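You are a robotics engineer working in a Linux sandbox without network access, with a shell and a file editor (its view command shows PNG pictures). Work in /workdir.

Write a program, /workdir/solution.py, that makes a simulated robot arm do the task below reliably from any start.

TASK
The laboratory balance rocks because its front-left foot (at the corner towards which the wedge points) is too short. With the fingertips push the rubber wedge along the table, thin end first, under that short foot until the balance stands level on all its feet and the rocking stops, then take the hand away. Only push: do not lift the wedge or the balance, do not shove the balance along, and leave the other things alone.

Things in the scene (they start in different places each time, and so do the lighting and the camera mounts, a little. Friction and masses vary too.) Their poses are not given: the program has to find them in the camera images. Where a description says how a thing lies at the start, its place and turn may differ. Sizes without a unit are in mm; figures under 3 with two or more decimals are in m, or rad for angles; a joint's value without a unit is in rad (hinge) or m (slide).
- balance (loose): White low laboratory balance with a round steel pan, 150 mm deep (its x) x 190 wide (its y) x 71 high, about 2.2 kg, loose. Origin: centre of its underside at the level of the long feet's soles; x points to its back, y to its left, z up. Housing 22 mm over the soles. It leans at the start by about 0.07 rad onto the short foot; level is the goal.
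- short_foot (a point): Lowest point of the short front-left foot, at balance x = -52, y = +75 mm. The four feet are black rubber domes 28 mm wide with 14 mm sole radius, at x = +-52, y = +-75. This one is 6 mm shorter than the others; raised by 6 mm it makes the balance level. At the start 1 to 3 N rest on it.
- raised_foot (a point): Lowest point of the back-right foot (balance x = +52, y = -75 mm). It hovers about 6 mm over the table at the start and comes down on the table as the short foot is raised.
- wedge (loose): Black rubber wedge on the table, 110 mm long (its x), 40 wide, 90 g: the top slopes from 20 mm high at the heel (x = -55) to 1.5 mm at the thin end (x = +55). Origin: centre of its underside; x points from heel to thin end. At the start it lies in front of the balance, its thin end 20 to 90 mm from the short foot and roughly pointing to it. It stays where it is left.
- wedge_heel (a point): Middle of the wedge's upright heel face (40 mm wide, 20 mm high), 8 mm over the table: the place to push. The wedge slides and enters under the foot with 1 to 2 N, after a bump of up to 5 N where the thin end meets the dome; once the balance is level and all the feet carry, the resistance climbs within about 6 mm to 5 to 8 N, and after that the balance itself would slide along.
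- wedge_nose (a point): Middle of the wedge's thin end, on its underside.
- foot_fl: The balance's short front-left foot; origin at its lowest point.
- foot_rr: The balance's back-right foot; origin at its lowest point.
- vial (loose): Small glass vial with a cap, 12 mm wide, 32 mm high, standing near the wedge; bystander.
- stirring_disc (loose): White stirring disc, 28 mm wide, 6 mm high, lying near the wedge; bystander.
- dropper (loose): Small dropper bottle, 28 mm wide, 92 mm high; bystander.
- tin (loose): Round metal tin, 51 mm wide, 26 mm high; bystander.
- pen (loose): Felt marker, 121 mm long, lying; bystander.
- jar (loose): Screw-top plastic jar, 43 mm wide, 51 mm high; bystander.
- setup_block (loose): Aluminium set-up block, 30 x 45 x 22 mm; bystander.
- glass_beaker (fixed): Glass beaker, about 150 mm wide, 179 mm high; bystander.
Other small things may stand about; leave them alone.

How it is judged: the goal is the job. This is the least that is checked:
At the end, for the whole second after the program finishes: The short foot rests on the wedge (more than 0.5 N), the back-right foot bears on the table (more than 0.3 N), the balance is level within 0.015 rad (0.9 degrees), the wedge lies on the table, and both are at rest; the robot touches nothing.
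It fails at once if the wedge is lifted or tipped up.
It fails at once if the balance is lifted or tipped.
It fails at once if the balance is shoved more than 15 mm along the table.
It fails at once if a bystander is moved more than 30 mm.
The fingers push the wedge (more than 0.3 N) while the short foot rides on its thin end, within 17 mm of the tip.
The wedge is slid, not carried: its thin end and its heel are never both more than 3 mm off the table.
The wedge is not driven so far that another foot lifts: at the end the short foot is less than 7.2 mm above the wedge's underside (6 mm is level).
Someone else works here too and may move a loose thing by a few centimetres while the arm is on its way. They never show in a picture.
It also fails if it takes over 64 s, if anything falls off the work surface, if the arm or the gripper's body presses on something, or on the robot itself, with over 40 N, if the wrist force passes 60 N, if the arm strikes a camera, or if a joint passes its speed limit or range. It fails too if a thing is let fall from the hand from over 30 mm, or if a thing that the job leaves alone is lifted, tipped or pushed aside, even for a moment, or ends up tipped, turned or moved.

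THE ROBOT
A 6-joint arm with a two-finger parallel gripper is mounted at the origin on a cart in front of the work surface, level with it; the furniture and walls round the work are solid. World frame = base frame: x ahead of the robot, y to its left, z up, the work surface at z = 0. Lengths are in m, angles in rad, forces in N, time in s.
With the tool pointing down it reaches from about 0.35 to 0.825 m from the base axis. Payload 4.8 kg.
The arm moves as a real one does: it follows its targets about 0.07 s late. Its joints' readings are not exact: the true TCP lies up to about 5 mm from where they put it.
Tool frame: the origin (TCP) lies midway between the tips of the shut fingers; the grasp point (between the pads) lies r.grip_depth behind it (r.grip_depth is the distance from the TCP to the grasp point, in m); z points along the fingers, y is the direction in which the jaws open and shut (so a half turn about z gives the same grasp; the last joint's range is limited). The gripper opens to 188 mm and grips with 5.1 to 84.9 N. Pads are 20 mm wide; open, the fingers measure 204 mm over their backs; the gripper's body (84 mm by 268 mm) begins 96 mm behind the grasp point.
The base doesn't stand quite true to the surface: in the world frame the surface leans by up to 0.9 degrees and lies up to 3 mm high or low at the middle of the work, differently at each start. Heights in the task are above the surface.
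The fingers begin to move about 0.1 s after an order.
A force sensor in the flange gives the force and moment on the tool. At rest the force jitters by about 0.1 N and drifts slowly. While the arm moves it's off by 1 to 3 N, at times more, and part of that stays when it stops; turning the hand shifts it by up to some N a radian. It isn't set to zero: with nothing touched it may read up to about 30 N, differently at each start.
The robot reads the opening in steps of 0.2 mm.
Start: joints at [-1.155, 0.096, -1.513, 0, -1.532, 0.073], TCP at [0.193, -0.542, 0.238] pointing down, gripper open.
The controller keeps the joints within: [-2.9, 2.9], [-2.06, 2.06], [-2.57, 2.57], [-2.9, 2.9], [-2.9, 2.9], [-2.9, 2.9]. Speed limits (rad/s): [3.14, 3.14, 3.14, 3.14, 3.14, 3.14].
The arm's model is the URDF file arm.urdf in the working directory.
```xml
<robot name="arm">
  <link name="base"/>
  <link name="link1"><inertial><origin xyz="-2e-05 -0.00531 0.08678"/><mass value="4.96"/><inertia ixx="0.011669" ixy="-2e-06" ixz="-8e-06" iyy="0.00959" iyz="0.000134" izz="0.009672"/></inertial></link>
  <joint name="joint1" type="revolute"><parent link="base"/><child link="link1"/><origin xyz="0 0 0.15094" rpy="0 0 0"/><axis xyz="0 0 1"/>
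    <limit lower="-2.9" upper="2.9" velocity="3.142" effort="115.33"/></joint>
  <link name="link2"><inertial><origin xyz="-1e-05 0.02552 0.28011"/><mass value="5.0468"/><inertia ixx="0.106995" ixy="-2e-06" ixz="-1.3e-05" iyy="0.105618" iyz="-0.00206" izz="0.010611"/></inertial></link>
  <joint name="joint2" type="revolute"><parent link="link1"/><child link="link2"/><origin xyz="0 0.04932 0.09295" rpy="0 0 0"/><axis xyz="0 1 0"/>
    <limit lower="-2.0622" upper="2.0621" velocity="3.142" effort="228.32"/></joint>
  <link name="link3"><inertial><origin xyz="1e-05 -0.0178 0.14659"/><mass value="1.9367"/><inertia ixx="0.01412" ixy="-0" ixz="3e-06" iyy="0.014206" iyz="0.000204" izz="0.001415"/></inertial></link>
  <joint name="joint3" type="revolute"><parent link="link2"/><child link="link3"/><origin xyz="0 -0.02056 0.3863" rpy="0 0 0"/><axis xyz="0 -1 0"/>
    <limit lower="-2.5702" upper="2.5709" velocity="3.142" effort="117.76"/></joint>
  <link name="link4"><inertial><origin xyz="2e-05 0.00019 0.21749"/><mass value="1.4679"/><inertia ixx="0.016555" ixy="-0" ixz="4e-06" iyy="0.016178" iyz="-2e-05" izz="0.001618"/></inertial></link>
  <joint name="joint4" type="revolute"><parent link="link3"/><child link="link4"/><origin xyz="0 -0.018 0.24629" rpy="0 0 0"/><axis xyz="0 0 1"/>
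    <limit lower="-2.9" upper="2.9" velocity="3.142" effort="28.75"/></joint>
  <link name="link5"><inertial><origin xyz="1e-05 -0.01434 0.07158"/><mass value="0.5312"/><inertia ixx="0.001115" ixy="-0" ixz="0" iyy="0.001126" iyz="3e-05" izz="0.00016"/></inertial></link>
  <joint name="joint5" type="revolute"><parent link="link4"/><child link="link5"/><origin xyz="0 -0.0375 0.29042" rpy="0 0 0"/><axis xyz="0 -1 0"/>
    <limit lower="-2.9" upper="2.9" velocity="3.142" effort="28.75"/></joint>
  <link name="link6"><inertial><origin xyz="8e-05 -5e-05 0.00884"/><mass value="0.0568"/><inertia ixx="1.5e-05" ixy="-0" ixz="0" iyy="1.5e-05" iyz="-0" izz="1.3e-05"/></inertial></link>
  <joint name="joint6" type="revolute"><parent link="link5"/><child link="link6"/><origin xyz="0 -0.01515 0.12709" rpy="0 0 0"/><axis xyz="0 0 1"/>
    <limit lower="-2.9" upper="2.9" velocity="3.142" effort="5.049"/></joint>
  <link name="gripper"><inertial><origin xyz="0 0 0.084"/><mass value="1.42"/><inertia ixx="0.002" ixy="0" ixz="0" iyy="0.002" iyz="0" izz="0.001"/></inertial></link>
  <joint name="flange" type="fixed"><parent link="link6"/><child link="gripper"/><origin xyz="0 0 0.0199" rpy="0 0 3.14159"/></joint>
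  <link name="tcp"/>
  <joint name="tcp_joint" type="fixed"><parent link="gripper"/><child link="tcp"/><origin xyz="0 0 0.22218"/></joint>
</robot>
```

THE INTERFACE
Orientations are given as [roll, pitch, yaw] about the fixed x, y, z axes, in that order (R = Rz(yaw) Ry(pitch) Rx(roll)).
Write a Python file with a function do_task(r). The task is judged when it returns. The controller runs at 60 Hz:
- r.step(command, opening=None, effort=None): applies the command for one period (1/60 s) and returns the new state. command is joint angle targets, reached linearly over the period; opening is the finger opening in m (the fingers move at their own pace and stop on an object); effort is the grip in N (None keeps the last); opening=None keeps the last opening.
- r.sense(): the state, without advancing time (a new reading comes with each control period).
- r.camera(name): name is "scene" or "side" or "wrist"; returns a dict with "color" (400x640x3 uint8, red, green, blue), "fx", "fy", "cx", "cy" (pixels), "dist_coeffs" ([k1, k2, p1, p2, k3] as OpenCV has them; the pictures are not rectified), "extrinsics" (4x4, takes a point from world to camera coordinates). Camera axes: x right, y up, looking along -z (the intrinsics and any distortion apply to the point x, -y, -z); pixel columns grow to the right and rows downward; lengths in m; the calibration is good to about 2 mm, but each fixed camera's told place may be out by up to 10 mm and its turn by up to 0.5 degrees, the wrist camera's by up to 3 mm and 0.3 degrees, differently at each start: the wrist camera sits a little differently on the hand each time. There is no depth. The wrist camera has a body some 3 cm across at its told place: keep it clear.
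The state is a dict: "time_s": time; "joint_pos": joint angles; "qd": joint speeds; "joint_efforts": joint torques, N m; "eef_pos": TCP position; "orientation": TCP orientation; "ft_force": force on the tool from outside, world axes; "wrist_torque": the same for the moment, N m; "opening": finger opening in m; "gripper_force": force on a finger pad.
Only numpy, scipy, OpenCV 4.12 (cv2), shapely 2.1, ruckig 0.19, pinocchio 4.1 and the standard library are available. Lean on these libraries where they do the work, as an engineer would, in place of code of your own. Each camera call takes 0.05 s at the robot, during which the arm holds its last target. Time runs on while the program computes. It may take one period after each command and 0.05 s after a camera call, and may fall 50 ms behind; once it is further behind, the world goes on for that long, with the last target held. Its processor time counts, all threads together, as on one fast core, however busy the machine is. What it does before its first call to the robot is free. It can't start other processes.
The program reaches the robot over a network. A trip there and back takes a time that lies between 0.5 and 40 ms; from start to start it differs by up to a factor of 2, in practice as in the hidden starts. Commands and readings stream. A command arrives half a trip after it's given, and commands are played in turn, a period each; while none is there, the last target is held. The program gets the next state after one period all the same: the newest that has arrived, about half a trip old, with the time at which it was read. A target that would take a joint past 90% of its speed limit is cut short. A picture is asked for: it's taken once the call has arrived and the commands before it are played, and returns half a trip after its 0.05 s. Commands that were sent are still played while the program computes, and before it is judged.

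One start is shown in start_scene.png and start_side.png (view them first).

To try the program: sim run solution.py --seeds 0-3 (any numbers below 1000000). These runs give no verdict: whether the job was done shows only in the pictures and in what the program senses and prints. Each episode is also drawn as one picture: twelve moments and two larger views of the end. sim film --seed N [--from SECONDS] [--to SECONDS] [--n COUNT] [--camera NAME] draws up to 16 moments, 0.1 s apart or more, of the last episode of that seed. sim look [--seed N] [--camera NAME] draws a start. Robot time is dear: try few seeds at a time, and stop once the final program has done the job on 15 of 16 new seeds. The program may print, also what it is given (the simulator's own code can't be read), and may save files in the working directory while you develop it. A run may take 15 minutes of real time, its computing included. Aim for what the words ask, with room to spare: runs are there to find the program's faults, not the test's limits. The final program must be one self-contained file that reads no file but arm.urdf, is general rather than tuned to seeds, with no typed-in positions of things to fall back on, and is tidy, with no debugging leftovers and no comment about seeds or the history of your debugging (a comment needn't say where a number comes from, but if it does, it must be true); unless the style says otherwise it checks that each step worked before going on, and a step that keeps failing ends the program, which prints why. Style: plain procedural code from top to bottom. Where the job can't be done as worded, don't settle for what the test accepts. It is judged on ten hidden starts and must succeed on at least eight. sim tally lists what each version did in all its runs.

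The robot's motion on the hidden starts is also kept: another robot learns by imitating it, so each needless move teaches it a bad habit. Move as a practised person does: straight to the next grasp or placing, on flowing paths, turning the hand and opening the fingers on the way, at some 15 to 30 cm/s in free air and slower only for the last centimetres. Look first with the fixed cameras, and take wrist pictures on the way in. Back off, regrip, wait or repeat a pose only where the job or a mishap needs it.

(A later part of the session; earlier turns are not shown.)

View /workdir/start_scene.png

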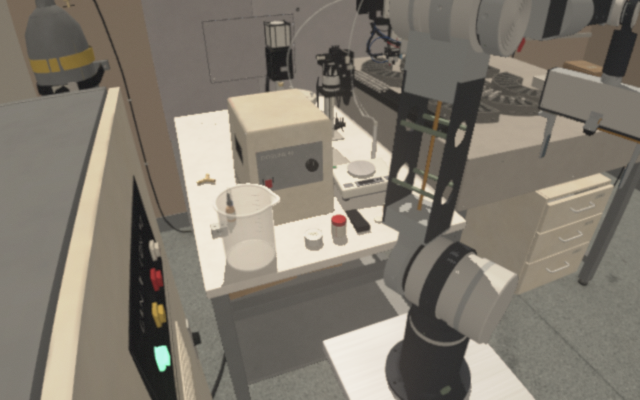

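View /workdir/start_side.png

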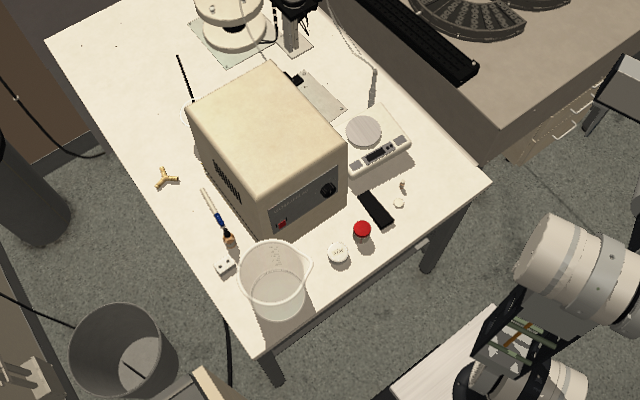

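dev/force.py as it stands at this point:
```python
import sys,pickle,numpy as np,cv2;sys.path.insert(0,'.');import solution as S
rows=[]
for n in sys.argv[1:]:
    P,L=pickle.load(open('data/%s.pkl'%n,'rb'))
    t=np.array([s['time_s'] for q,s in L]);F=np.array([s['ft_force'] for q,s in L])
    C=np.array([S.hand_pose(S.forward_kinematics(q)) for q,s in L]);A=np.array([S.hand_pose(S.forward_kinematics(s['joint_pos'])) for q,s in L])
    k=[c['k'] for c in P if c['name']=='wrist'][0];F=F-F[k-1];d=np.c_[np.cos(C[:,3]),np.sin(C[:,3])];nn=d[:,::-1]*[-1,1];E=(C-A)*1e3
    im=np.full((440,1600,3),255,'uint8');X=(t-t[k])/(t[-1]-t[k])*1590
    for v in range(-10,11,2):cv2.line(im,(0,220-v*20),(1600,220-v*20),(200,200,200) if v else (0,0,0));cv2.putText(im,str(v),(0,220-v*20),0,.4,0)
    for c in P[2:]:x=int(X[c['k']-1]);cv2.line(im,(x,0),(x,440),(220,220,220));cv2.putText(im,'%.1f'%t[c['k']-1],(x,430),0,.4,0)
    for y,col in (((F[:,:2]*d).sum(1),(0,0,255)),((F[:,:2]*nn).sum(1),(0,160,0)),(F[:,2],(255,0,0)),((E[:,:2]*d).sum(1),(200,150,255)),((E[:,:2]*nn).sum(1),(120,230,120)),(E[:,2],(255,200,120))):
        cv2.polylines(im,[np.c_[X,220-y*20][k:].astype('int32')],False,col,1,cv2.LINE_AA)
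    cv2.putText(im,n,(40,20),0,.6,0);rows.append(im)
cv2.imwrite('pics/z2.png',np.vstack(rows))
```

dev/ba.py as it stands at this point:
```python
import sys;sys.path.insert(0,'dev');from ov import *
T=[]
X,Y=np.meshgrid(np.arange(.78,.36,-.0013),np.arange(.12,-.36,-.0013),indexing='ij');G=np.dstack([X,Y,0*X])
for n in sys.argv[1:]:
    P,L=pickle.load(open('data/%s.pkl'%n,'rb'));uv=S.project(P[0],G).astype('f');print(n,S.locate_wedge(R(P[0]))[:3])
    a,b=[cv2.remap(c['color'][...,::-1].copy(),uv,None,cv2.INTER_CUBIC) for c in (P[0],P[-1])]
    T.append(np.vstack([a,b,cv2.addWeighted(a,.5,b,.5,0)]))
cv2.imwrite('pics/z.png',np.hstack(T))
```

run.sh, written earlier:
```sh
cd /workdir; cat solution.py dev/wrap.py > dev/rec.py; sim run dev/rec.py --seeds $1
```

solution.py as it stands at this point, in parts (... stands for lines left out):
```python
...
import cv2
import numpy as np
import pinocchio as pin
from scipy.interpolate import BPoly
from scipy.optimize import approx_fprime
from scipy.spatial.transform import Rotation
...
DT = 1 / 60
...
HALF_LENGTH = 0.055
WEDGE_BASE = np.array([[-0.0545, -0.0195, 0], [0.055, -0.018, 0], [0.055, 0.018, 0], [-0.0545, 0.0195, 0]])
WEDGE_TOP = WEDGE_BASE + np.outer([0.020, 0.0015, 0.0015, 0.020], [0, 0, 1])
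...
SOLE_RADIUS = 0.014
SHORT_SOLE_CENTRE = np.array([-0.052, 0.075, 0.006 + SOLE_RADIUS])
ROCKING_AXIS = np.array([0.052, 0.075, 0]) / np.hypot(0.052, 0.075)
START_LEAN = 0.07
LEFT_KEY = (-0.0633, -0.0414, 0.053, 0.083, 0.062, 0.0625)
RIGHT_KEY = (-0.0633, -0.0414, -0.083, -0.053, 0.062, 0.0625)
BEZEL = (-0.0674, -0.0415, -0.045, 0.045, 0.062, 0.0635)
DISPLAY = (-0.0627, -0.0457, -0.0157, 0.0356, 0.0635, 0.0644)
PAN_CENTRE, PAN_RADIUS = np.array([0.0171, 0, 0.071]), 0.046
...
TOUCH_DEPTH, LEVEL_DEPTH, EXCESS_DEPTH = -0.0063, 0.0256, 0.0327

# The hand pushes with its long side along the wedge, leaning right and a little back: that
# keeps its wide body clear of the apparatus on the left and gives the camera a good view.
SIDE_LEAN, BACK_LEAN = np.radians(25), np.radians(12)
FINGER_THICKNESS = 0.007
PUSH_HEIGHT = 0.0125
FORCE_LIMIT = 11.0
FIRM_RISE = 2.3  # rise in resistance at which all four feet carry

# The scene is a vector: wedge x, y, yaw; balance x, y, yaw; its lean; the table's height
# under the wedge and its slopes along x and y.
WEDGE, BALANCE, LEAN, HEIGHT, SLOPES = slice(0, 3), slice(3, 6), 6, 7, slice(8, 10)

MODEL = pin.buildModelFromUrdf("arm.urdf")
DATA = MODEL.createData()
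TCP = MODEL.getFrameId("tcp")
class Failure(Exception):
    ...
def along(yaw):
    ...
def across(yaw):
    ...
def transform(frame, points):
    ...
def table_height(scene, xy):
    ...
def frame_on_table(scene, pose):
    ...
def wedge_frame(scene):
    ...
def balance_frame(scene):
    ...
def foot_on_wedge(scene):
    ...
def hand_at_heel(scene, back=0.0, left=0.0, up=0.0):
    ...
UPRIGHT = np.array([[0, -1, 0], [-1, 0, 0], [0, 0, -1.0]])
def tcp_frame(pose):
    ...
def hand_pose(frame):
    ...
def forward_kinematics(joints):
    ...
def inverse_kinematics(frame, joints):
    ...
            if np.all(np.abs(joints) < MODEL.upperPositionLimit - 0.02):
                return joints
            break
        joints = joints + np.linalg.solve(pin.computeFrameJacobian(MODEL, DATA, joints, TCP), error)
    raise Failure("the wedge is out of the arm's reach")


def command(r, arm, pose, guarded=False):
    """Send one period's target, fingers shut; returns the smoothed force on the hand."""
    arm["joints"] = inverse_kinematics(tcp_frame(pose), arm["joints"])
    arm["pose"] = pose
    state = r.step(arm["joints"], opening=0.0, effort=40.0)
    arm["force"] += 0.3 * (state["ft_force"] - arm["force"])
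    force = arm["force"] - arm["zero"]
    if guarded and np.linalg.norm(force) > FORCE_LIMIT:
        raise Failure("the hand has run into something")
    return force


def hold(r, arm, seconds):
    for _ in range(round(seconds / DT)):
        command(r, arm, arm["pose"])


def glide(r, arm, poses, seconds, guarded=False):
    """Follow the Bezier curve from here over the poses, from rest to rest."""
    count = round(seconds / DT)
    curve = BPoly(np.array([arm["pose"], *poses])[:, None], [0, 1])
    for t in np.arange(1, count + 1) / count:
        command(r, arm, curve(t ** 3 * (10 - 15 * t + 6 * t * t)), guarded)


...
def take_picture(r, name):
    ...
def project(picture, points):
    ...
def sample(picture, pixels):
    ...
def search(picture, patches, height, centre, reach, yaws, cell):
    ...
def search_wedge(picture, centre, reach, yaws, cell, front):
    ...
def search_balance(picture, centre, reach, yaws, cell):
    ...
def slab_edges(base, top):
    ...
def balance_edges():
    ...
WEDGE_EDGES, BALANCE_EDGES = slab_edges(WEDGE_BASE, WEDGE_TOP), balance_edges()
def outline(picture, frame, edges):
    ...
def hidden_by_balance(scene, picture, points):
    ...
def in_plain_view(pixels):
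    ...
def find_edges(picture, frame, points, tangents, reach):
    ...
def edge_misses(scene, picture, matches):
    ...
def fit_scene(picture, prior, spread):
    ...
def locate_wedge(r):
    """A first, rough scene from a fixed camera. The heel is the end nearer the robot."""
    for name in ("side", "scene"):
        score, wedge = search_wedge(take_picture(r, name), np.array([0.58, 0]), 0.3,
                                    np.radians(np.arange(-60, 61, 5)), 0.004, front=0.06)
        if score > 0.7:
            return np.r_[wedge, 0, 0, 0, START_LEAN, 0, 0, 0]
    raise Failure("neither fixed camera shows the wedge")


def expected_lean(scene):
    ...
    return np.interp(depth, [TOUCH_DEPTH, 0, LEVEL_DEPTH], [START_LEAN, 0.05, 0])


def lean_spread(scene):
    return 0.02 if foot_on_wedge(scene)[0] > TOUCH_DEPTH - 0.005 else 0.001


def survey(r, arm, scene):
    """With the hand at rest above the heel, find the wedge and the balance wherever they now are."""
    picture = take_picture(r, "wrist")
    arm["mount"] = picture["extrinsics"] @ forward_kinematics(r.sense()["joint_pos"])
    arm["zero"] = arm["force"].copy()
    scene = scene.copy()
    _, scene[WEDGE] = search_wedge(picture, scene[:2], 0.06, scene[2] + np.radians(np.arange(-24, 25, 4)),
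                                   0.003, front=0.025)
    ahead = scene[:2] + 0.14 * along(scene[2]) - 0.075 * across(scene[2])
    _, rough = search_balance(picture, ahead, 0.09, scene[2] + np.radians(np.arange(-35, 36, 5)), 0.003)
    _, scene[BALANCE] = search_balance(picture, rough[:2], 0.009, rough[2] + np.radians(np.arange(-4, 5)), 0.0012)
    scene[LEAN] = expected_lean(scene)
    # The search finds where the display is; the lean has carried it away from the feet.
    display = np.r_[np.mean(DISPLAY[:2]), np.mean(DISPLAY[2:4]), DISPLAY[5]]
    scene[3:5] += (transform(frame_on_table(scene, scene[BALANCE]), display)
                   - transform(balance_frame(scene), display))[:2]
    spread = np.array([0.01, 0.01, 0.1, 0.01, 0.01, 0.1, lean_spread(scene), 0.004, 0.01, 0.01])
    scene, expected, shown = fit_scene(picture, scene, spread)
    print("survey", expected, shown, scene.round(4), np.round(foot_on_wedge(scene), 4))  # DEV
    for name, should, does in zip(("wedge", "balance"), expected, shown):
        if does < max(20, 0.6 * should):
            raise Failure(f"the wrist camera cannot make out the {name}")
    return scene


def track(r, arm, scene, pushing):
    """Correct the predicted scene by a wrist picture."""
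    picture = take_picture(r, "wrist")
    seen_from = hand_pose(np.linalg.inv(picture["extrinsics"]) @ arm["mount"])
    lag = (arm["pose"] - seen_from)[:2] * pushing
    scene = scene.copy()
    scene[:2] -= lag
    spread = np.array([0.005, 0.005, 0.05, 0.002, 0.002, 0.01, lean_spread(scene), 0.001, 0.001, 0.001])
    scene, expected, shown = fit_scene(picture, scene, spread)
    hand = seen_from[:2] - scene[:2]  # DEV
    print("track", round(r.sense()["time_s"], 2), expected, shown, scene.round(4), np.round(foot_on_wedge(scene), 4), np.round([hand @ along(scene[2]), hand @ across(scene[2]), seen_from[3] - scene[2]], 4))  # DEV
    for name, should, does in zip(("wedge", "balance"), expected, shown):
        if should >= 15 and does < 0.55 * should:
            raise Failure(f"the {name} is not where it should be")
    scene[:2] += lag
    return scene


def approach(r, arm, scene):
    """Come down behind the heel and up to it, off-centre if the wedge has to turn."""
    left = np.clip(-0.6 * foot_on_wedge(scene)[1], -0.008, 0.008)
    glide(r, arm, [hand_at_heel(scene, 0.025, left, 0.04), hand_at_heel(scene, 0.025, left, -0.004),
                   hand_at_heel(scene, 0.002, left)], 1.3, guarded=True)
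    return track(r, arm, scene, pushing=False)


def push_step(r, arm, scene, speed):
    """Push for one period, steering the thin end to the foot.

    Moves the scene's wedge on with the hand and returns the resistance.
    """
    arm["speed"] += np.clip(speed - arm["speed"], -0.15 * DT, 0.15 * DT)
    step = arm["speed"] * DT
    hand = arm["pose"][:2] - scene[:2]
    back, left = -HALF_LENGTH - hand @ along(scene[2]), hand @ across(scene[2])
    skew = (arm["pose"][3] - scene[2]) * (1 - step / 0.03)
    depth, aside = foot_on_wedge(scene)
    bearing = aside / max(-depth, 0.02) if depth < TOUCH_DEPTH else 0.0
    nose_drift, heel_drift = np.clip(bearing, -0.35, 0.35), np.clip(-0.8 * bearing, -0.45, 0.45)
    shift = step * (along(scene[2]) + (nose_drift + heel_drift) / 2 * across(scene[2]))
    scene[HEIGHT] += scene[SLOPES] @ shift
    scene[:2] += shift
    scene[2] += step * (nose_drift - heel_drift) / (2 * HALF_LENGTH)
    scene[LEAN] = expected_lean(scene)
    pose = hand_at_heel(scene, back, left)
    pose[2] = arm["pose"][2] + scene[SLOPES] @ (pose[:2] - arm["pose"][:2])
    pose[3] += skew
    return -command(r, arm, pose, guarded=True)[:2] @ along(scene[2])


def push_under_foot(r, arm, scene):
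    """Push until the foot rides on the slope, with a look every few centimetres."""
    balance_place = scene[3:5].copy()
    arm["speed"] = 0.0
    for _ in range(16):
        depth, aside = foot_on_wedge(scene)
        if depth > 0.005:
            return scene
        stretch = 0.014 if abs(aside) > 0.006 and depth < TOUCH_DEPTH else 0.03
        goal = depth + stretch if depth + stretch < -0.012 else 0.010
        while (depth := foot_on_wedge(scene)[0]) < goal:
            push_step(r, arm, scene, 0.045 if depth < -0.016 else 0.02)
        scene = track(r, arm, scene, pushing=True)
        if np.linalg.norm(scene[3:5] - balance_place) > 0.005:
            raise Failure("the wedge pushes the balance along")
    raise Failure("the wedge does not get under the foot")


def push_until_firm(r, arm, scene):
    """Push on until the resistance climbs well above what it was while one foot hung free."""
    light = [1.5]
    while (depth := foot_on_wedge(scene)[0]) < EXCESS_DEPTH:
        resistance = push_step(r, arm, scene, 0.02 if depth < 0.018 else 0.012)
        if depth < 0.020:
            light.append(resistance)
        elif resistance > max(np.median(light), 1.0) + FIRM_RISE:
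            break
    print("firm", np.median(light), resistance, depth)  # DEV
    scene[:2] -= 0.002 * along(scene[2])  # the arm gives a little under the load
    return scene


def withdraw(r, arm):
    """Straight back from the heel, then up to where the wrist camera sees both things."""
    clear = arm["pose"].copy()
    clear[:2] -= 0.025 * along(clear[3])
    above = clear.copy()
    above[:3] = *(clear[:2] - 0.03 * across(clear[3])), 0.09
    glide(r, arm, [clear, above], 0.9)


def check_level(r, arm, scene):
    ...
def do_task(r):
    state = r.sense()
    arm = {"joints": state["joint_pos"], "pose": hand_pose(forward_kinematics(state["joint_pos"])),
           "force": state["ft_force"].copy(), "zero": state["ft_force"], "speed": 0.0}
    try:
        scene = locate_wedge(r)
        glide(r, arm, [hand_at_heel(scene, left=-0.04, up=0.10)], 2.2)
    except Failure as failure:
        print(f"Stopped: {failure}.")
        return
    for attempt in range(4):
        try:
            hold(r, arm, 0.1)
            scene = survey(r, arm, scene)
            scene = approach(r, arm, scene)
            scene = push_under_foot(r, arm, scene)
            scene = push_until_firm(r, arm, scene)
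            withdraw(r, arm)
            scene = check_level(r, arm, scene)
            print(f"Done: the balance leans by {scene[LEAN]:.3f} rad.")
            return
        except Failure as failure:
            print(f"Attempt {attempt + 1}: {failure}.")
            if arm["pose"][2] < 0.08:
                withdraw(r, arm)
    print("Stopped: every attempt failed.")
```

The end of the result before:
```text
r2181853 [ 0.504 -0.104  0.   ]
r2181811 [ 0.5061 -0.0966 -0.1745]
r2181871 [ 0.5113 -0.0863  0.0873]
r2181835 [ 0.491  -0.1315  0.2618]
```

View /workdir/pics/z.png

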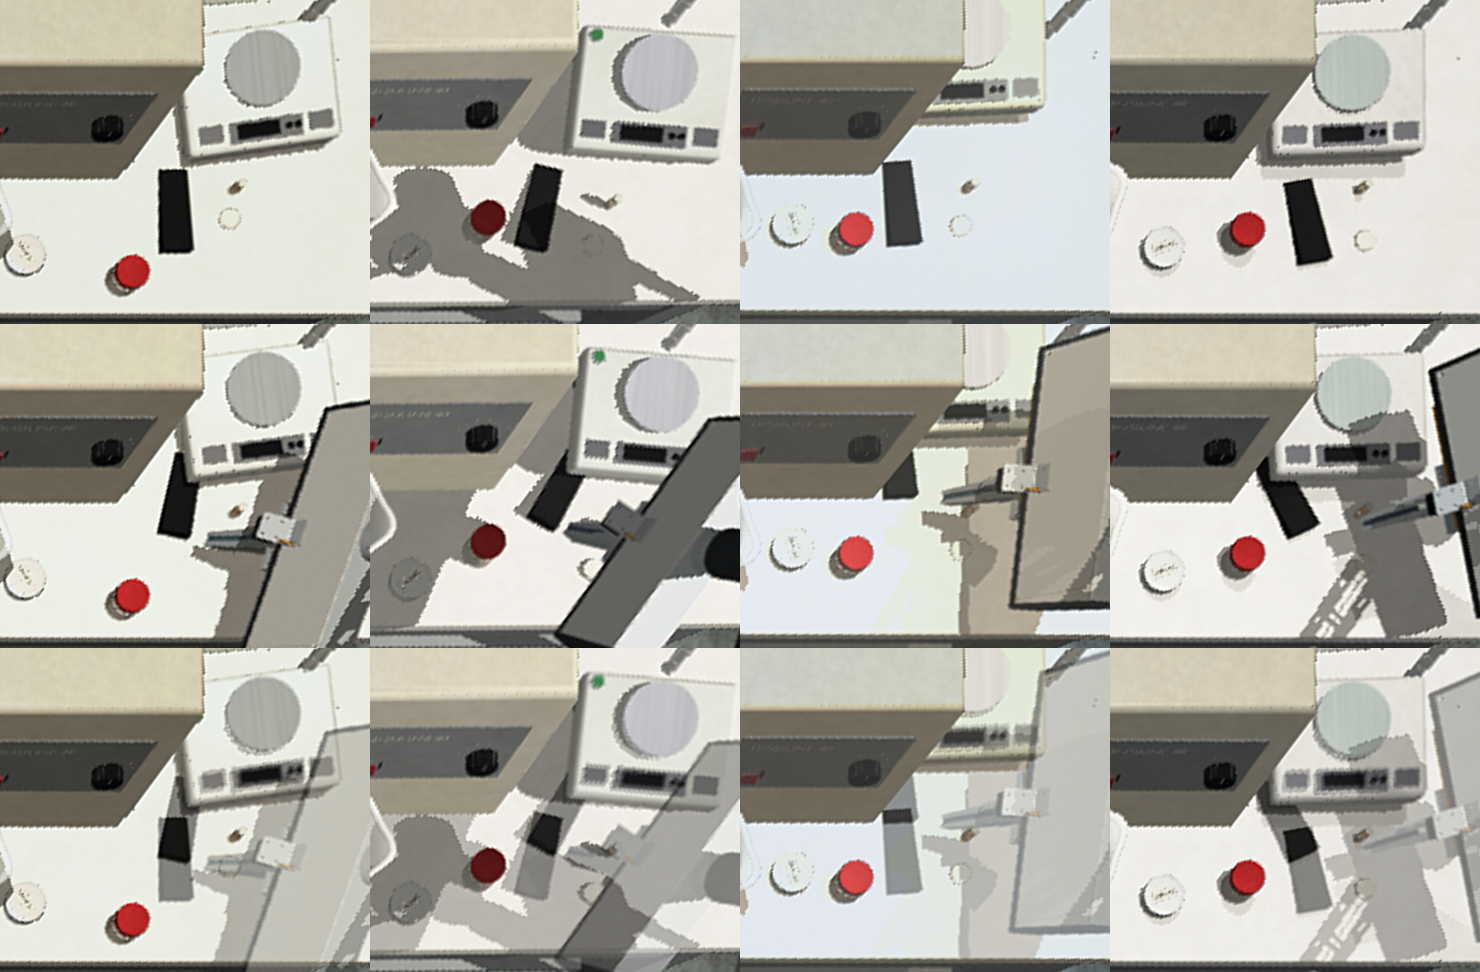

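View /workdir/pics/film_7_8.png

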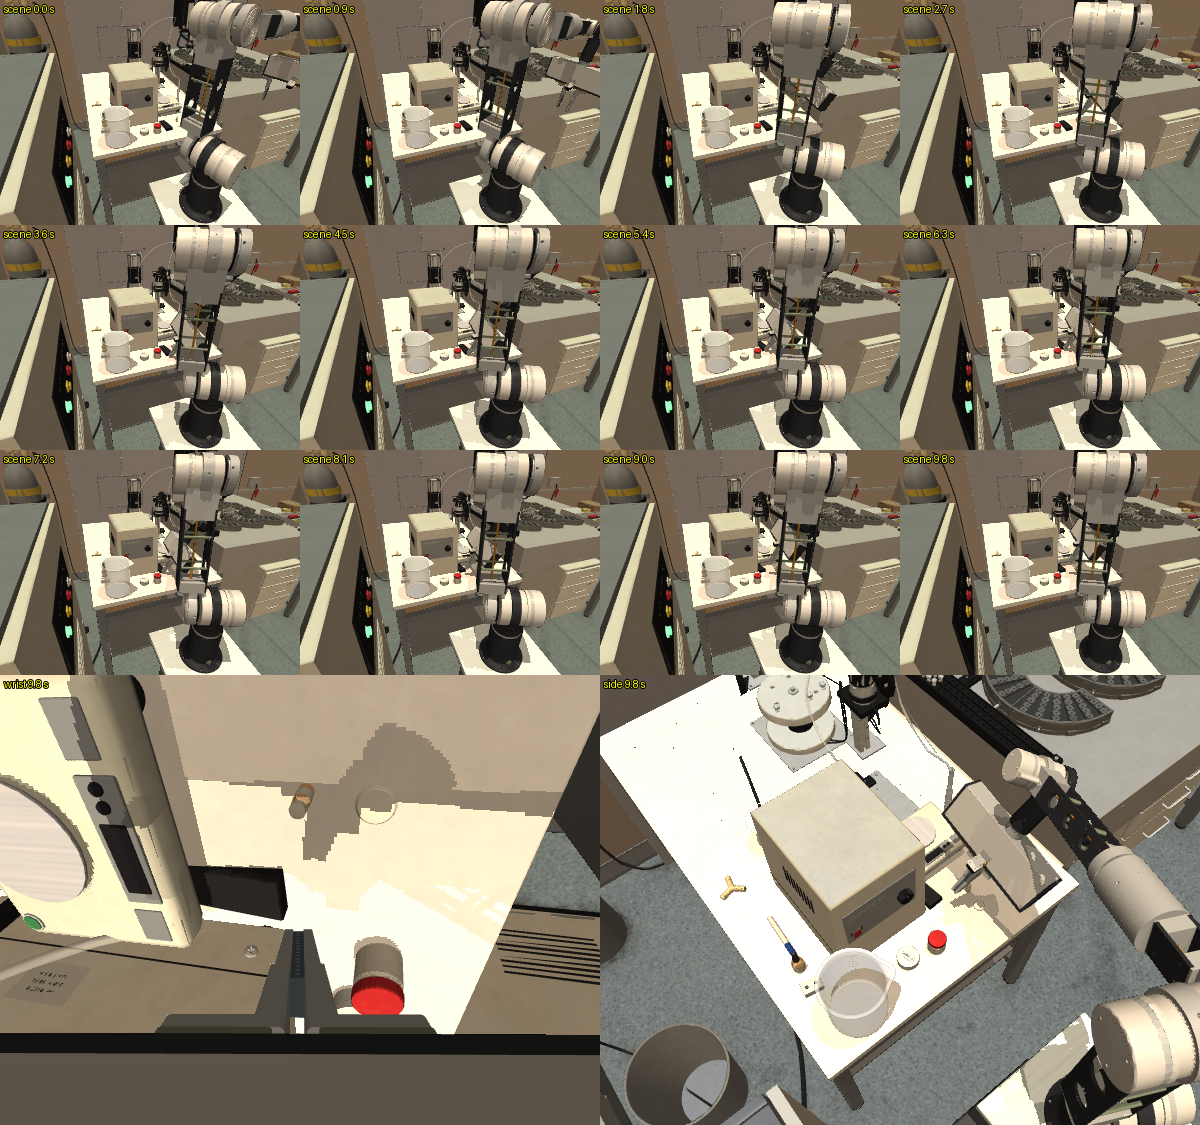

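```bash
cd /workdir; python3 - <<'E'
s=open('solution.py').read()
def rep(a,b):
    global s
    assert s.count(a)==1,a;s=s.replace(a,b)
rep('''FORCE_LIMIT = 11.0
FIRM_RISE = 2.3  # rise in resistance at which all four feet carry
''','''HOVER_BACK, HOVER_RIGHT, HOVER_HEIGHT = 0.015, 0.035, 0.10  # viewing place, from the heel
APPROACH_FORCE_LIMIT, PUSH_FORCE_LIMIT = 10.0, 18.0
FIRM_RISE = 2.3  # rise in resistance at which all four feet carry
''')
rep("def command(r, arm, pose, guarded=False)","def command(r, arm, pose, force_limit=np.inf)")
rep("if guarded and np.linalg.norm(force) > FORCE_LIMIT","if np.linalg.norm(force) > force_limit")
rep("seconds, guarded=False)","seconds, force_limit=np.inf)");rep("6 * t * t)), guarded)","6 * t * t)), force_limit)");rep("1.3, guarded=True)","1.3, APPROACH_FORCE_LIMIT)")
rep("np.clip(bearing, -0.35, 0.35), np.clip(-0.8 * bearing, -0.45, 0.45)","np.clip(bearing, -0.4, 0.4), np.clip(np.clip(bearing, -0.3, 0.3) - bearing, -0.35, 0.35)")
rep('''    return -command(r, arm, pose, guarded=True)[:2] @ along(scene[2])
''','''    # Under load the fingertips sag and press the wedge on the table: yield to that, and leave
    # the friction that it adds out of the resistance.
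    pressing = np.clip(arm["force"][2] - arm["zero"][2] - 1.0, 0, 5)
    rise = 0.1 * (0.0003 * pressing - arm["yielded"])
    arm["yielded"] += rise
    pose[2] += rise
    force = command(r, arm, pose, PUSH_FORCE_LIMIT)
    return -force[:2] @ along(scene[2]) - 0.6 * force[2]
''')
rep('''    arm["speed"] = 0.0
    for _''','''    arm["speed"] = arm["yielded"] = 0.0
    for _''')
rep(', "speed": 0.0}','}')
rep('''    light = [1.5]
    while (depth := foot_on_wedge(scene)[0]) < EXCESS_DEPTH:''','''    light = [1.5]
    while (depth := foot_on_wedge(scene)[0]) < EXCESS_DEPTH - 0.003:''')
rep("elif resistance > max(np.median(light), 1.0) + FIRM_RISE:","elif depth > LEVEL_DEPTH - 0.001 and resistance > np.median(light) + FIRM_RISE:")
rep("if depth < 0.020:","if depth < 0.019:")
rep("depth + stretch < -0.012 else 0.010","depth + stretch < TOUCH_DEPTH - 0.002 else 0.012")
rep("def survey(r, arm, scene):","def survey(r, arm):")
rep('''    scene = scene.copy()
    _, scene[WEDGE] = search_wedge(picture, scene[:2], 0.06, scene[2] + np''','''    scene, yaw = np.zeros(10), arm["pose"][3]
    ahead = arm["pose"][:2] + (HOVER_BACK + HALF_LENGTH) * along(yaw) + HOVER_RIGHT * across(yaw)
    _, scene[WEDGE] = search_wedge(picture, ahead, 0.07, yaw + np''')
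rep("survey(r, arm, scene)","survey(r, arm)")
rep("hand_at_heel(scene, left=-0.04, up=0.10)","hand_at_heel(scene, HOVER_BACK, -HOVER_RIGHT, HOVER_HEIGHT - PUSH_HEIGHT)")
rep('''    clear[:2] -= 0.025 * along(clear[3])
    above = clear.copy()
    above[:3] = *(clear[:2] - 0.03 * across(clear[3])), 0.09
''','''    clear[:2] -= HOVER_BACK * along(clear[3])
    above = clear.copy()
    above[:3] = *(clear[:2] - HOVER_RIGHT * across(clear[3])), HOVER_HEIGHT
''')
rep("HOVER_BACK, HOVER_RIGHT, HOVER_HEIGHT = 0.015","HOVER_BACK, HOVER_RIGHT, HOVER_HEIGHT = 0.02")
rep('''        if score > 0.7:
''','''        print(name, round(score, 2), wedge.round(4))  # DEV
        if score > 0.7:
''')
open('solution.py','w').write(s)
E
sh dev/run.sh 35,126,1,2,3,4 | tee out.txt; python3 dev/force.py $(grep saved out.txt | awk '{print $2}'|head -5);python3 dev/ba.py $(grep saved out.txt | awk '{print $2}'|tail -5) >/dev/null
```

View /workdir/pics/z2.png

View /workdir/pics/z.png

```text
seed 35: ran (9.32 s, 0.08 s of it while the program computed)
  peaks (forces smoothed over 0.04 s; joint_speed as a share of its limit): {'wrist_N': 9.54, 'joint_speed': 0.22}
  printed:
    side 0.96 [ 0.504 -0.104  0.   ]
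    survey [ 73 109] [ 67 108] [ 0.5143 -0.1074  0.0311  0.6568 -0.1952  0.1346  0.0698 -0.0005 -0.001  -0.0027] [-0.025  -0.0229]
    track 3.88 [65 32] [58 32] [ 0.5141 -0.1066  0.0268  0.6565 -0.1942  0.1378  0.0697  0.0001 -0.0004 -0.0027] [-0.0249 -0.0224] [-0.0572  0.0073  0.0046]
    track 4.49 [57 44] [48 44] [ 0.5276 -0.1076 -0.0629  0.657  -0.1938  0.1451  0.067   0.0001 -0.0003 -0.0028] [-0.013  -0.0151] [-0.0547  0.0075 -0.0066]
    track 5.83 [44 51] [40 50] [ 0.5507 -0.1109 -0.1651  0.6579 -0.1936  0.1488  0.028  -0.0003 -0.0001 -0.003 ] [ 0.0084 -0.0086] [-0.0546  0.0066  0.0465]
    firm 3.898409173458692 6.2932451535408 0.027341231998347613
    track 7.96 [ 44 136] [ 40 125] [ 0.5673 -0.1163 -0.1862  0.6582 -0.1954  0.1371  0.0022 -0.0005 -0.0001 -0.0031] [ 0.0242 -0.0062] [-0.0691 -0.0292  0.0439]
    Done: the balance leans by 0.002 rad.
    saved r2183319
seed 126: ran (9.19 s, 0.07 s of it while the program computed)
  peaks (forces smoothed over 0.04 s; joint_speed as a share of its limit): {'wrist_N': 9.15, 'joint_speed': 0.19}
  printed:
    side 0.95 [ 0.513  -0.0809  0.1745]
    survey [ 70 118] [ 70 108] [ 0.5109 -0.0765  0.1213  0.6628 -0.1459  0.2506  0.0697  0.0002  0.0001 -0.0215] [-0.026  -0.0192]
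    track 3.86 [65 31] [60 31] [ 0.5116 -0.0753  0.1202  0.6632 -0.1449  0.2496  0.0695  0.0011  0.0007 -0.0215] [-0.0258 -0.0192] [-0.0584  0.0072  0.0009]
    track 4.43 [59 42] [56 42] [ 0.5246 -0.075   0.0273  0.6643 -0.1445  0.2531  0.0698  0.001   0.001  -0.0218] [-0.0151 -0.0114] [-0.0561  0.0068  0.0037]
    track 5.83 [46 52] [44 49] [ 0.5502 -0.0762 -0.0595  0.6649 -0.144   0.2606  0.0221  0.0005  0.0012 -0.0221] [ 0.0096 -0.0056] [-0.0559  0.0061  0.0325]
    firm 3.4884531761654083 5.873245529076018 0.026306917148050966
    track 7.83 [ 45 137] [ 45 122] [ 0.5645 -0.0794 -0.0738  0.6641 -0.146   0.2531 -0.0012  0.0005  0.0015 -0.0222] [ 0.0241 -0.0043] [-0.07   -0.0277  0.0341]
    Done: the balance leans by -0.001 rad.
    saved r2183391
seed 1: ran (9.47 s, 0.08 s of it while the program computed)
  peaks (forces smoothed over 0.04 s; joint_speed as a share of its limit): {'wrist_N': 9.33, 'joint_speed': 0.25}
  printed:
    side 0.96 [ 0.492  -0.1307 -0.1745]
    survey [ 73 113] [ 69 108] [ 0.5033 -0.1278 -0.1751  0.6465 -0.2226 -0.0947  0.0694  0.0028 -0.0091 -0.0137] [-0.0446  0.0025]
    track 3.88 [62 41] [62 41] [ 0.5037 -0.1271 -0.1761  0.6471 -0.2215 -0.0903  0.0692  0.0031 -0.0088 -0.0139] [-0.0444  0.0028] [-0.0577 -0.0021  0.0012]
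    track 4.76 [61 55] [61 50] [ 0.5304 -0.1306 -0.1537  0.6472 -0.2214 -0.0891  0.0698  0.0029 -0.0085 -0.0139] [-0.0175 -0.    ] [-0.0565 -0.0021 -0.0081]
    track 6.12 [42 71] [41 67] [ 0.5586 -0.1341 -0.1454  0.6473 -0.2218 -0.0911  0.0237  0.0022 -0.0083 -0.0141] [ 0.0105 -0.0015] [-0.0565 -0.0024 -0.0111]
    firm 3.1907626290588356 5.6135990707223655 0.026159191480209475
    track 8.09 [ 41 137] [ 35 127] [ 0.572  -0.1364 -0.1476  0.6476 -0.2224 -0.0881 -0.0043  0.0015 -0.0083 -0.0143] [ 0.0238 -0.0018] [-0.0728 -0.0378 -0.0062]
    Done: the balance leans by -0.004 rad.
    saved r2183339
seed 2: ran (9.99 s, 0.07 s of it while the program computed)
  peaks (forces smoothed over 0.04 s; joint_speed as a share of its limit): {'wrist_N': 12.03, 'joint_speed': 0.28}
  printed:
    side 0.95 [ 0.4995 -0.1151 -0.2618]
    survey [ 73 121] [ 68 119] [ 0.4956 -0.1267 -0.2825  0.6325 -0.2363 -0.4188  0.0694 -0.0019  0.002   0.0019] [-0.0656  0.0143]
    track 3.88 [59 34] [57 34] [ 0.4962 -0.1256 -0.2809  0.6341 -0.235  -0.4117  0.0694 -0.0017  0.0021  0.0015] [-0.0658  0.0144] [-0.0578 -0.0089 -0.0011]
    track 4.42 [58 42] [56 41] [ 0.505  -0.1266 -0.2704  0.6344 -0.2348 -0.4127  0.07   -0.0018  0.0024  0.0013] [-0.0577  0.012 ] [-0.0548 -0.0094  0.0116]
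    track 4.82 [58 57] [56 56] [ 0.5202 -0.1292 -0.237   0.6339 -0.2349 -0.4169  0.0699 -0.0018  0.0028  0.0013] [-0.0425  0.0072] [-0.0548 -0.0091  0.0017]
    track 5.21 [58 69] [55 66] [ 0.5358 -0.1321 -0.2122  0.6336 -0.2349 -0.4159  0.0698 -0.0017  0.003   0.0012] [-0.0263  0.0041] [-0.0548 -0.0091 -0.0015]
    track 6.79 [36 96] [36 90] [ 0.5716 -0.1369 -0.1666  0.6329 -0.2353 -0.4133  0.0211 -0.0018  0.0029  0.0008] [ 0.0105 -0.0015] [-0.0542 -0.0088 -0.0234]
    firm 3.019055371129472 5.513691094752886 0.024717222010426292
    track 8.62 [ 38 137] [ 37 129] [ 0.5847 -0.1401 -0.1669  0.6324 -0.2363 -0.4141 -0.0023 -0.0022  0.0026  0.0004] [ 0.024  -0.0015] [-0.072  -0.0414 -0.0158]
    Done: the balance leans by -0.002 rad.
    saved r2183414
seed 3: ran (9.37 s, 0.08 s of it while the program computed)
  peaks (forces smoothed over 0.04 s; joint_speed as a share of its limit): {'wrist_N': 9.01, 'joint_speed': 0.24}
  printed:
    side 0.94 [ 0.528  -0.136  -0.0873]
    survey [ 71 124] [ 70 124] [ 0.5311 -0.1326 -0.1304  0.66   -0.228  -0.2428  0.0695 -0.0023  0.0151 -0.0042] [-0.0417  0.0027]
    track 3.87 [62 47] [62 47] [ 0.5311 -0.1319 -0.1293  0.6606 -0.2268 -0.2414  0.0693 -0.0019  0.0157 -0.0044] [-0.0421  0.0031] [-0.0573 -0.002  -0.001 ]
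    track 4.77 [57 70] [54 69] [ 0.5575 -0.1343 -0.1155  0.6603 -0.2269 -0.2435  0.0697 -0.0015  0.0161 -0.0043] [-0.0153  0.0011] [-0.055  -0.0023  0.0019]
    track 6.09 [40 84] [40 81] [ 0.5828 -0.1363 -0.1044  0.6599 -0.2274 -0.2409  0.0256 -0.0011  0.0163 -0.0048] [ 0.0105 -0.0011] [-0.0546 -0.0024 -0.0069]
    firm 3.2213287357190756 5.6872616682122565 0.0255550371502549
    track 7.99 [ 43 137] [ 41 126] [ 0.5975 -0.1381 -0.0958  0.6608 -0.2278 -0.2383 -0.0029 -0.0019  0.0165 -0.0049] [ 0.0246 -0.0015] [-0.073  -0.0364 -0.0109]
    Done: the balance leans by -0.003 rad.
    saved r2183600
seed 4: ran (9.82 s, 0.08 s of it while the program computed)
  peaks (forces smoothed over 0.04 s; joint_speed as a share of its limit): {'wrist_N': 9.74, 'joint_speed': 0.22}
  printed:
    side 0.96 [ 0.4696 -0.1148 -0.0873]
    survey [ 73 114] [ 73 110] [ 0.4756 -0.1173 -0.096   0.6287 -0.2125 -0.2073  0.0695  0.0023 -0.0048 -0.0125] [-0.0631  0.0005]
    track 3.88 [62 28] [62 28] [ 0.4754 -0.117  -0.0977  0.6283 -0.2119 -0.2044  0.0695  0.0031 -0.0042 -0.0125] [-0.0626  0.0008] [-0.0572 -0.0005  0.0017]
    track 4.76 [61 51] [61 51] [ 0.5012 -0.1188 -0.0844  0.6287 -0.2118 -0.201   0.0699  0.0029 -0.004  -0.0126] [-0.0369 -0.001 ] [-0.0549 -0.0005 -0.0097]
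    track 6.53 [40 81] [40 80] [ 0.5486 -0.1221 -0.0794  0.6294 -0.2119 -0.2025  0.0246  0.002  -0.004  -0.0128] [ 0.0098 -0.0019] [-0.0549 -0.0011 -0.0126]
    firm 3.1101291554679906 5.584716051002703 0.025292447822914624
    track 8.44 [ 41 137] [ 41 127] [ 0.563  -0.1241 -0.0816  0.6296 -0.2125 -0.201  -0.0033  0.0013 -0.0041 -0.013 ] [ 0.024  -0.0018] [-0.072  -0.0358 -0.0067]
    Done: the balance leans by -0.003 rad.
    saved r2183637
seed 1 drawn, picture: /workdir/pics/film_13_1.png
seed 2 drawn, picture: /workdir/pics/film_13_2.png
seed 3 drawn, picture: /workdir/pics/film_13_3.png
seed 4 drawn, picture: /workdir/pics/film_13_4.png
seed 35 drawn, picture: /workdir/pics/film_13_35.png
seed 126 drawn, picture: /workdir/pics/film_13_126.png
6 run
```

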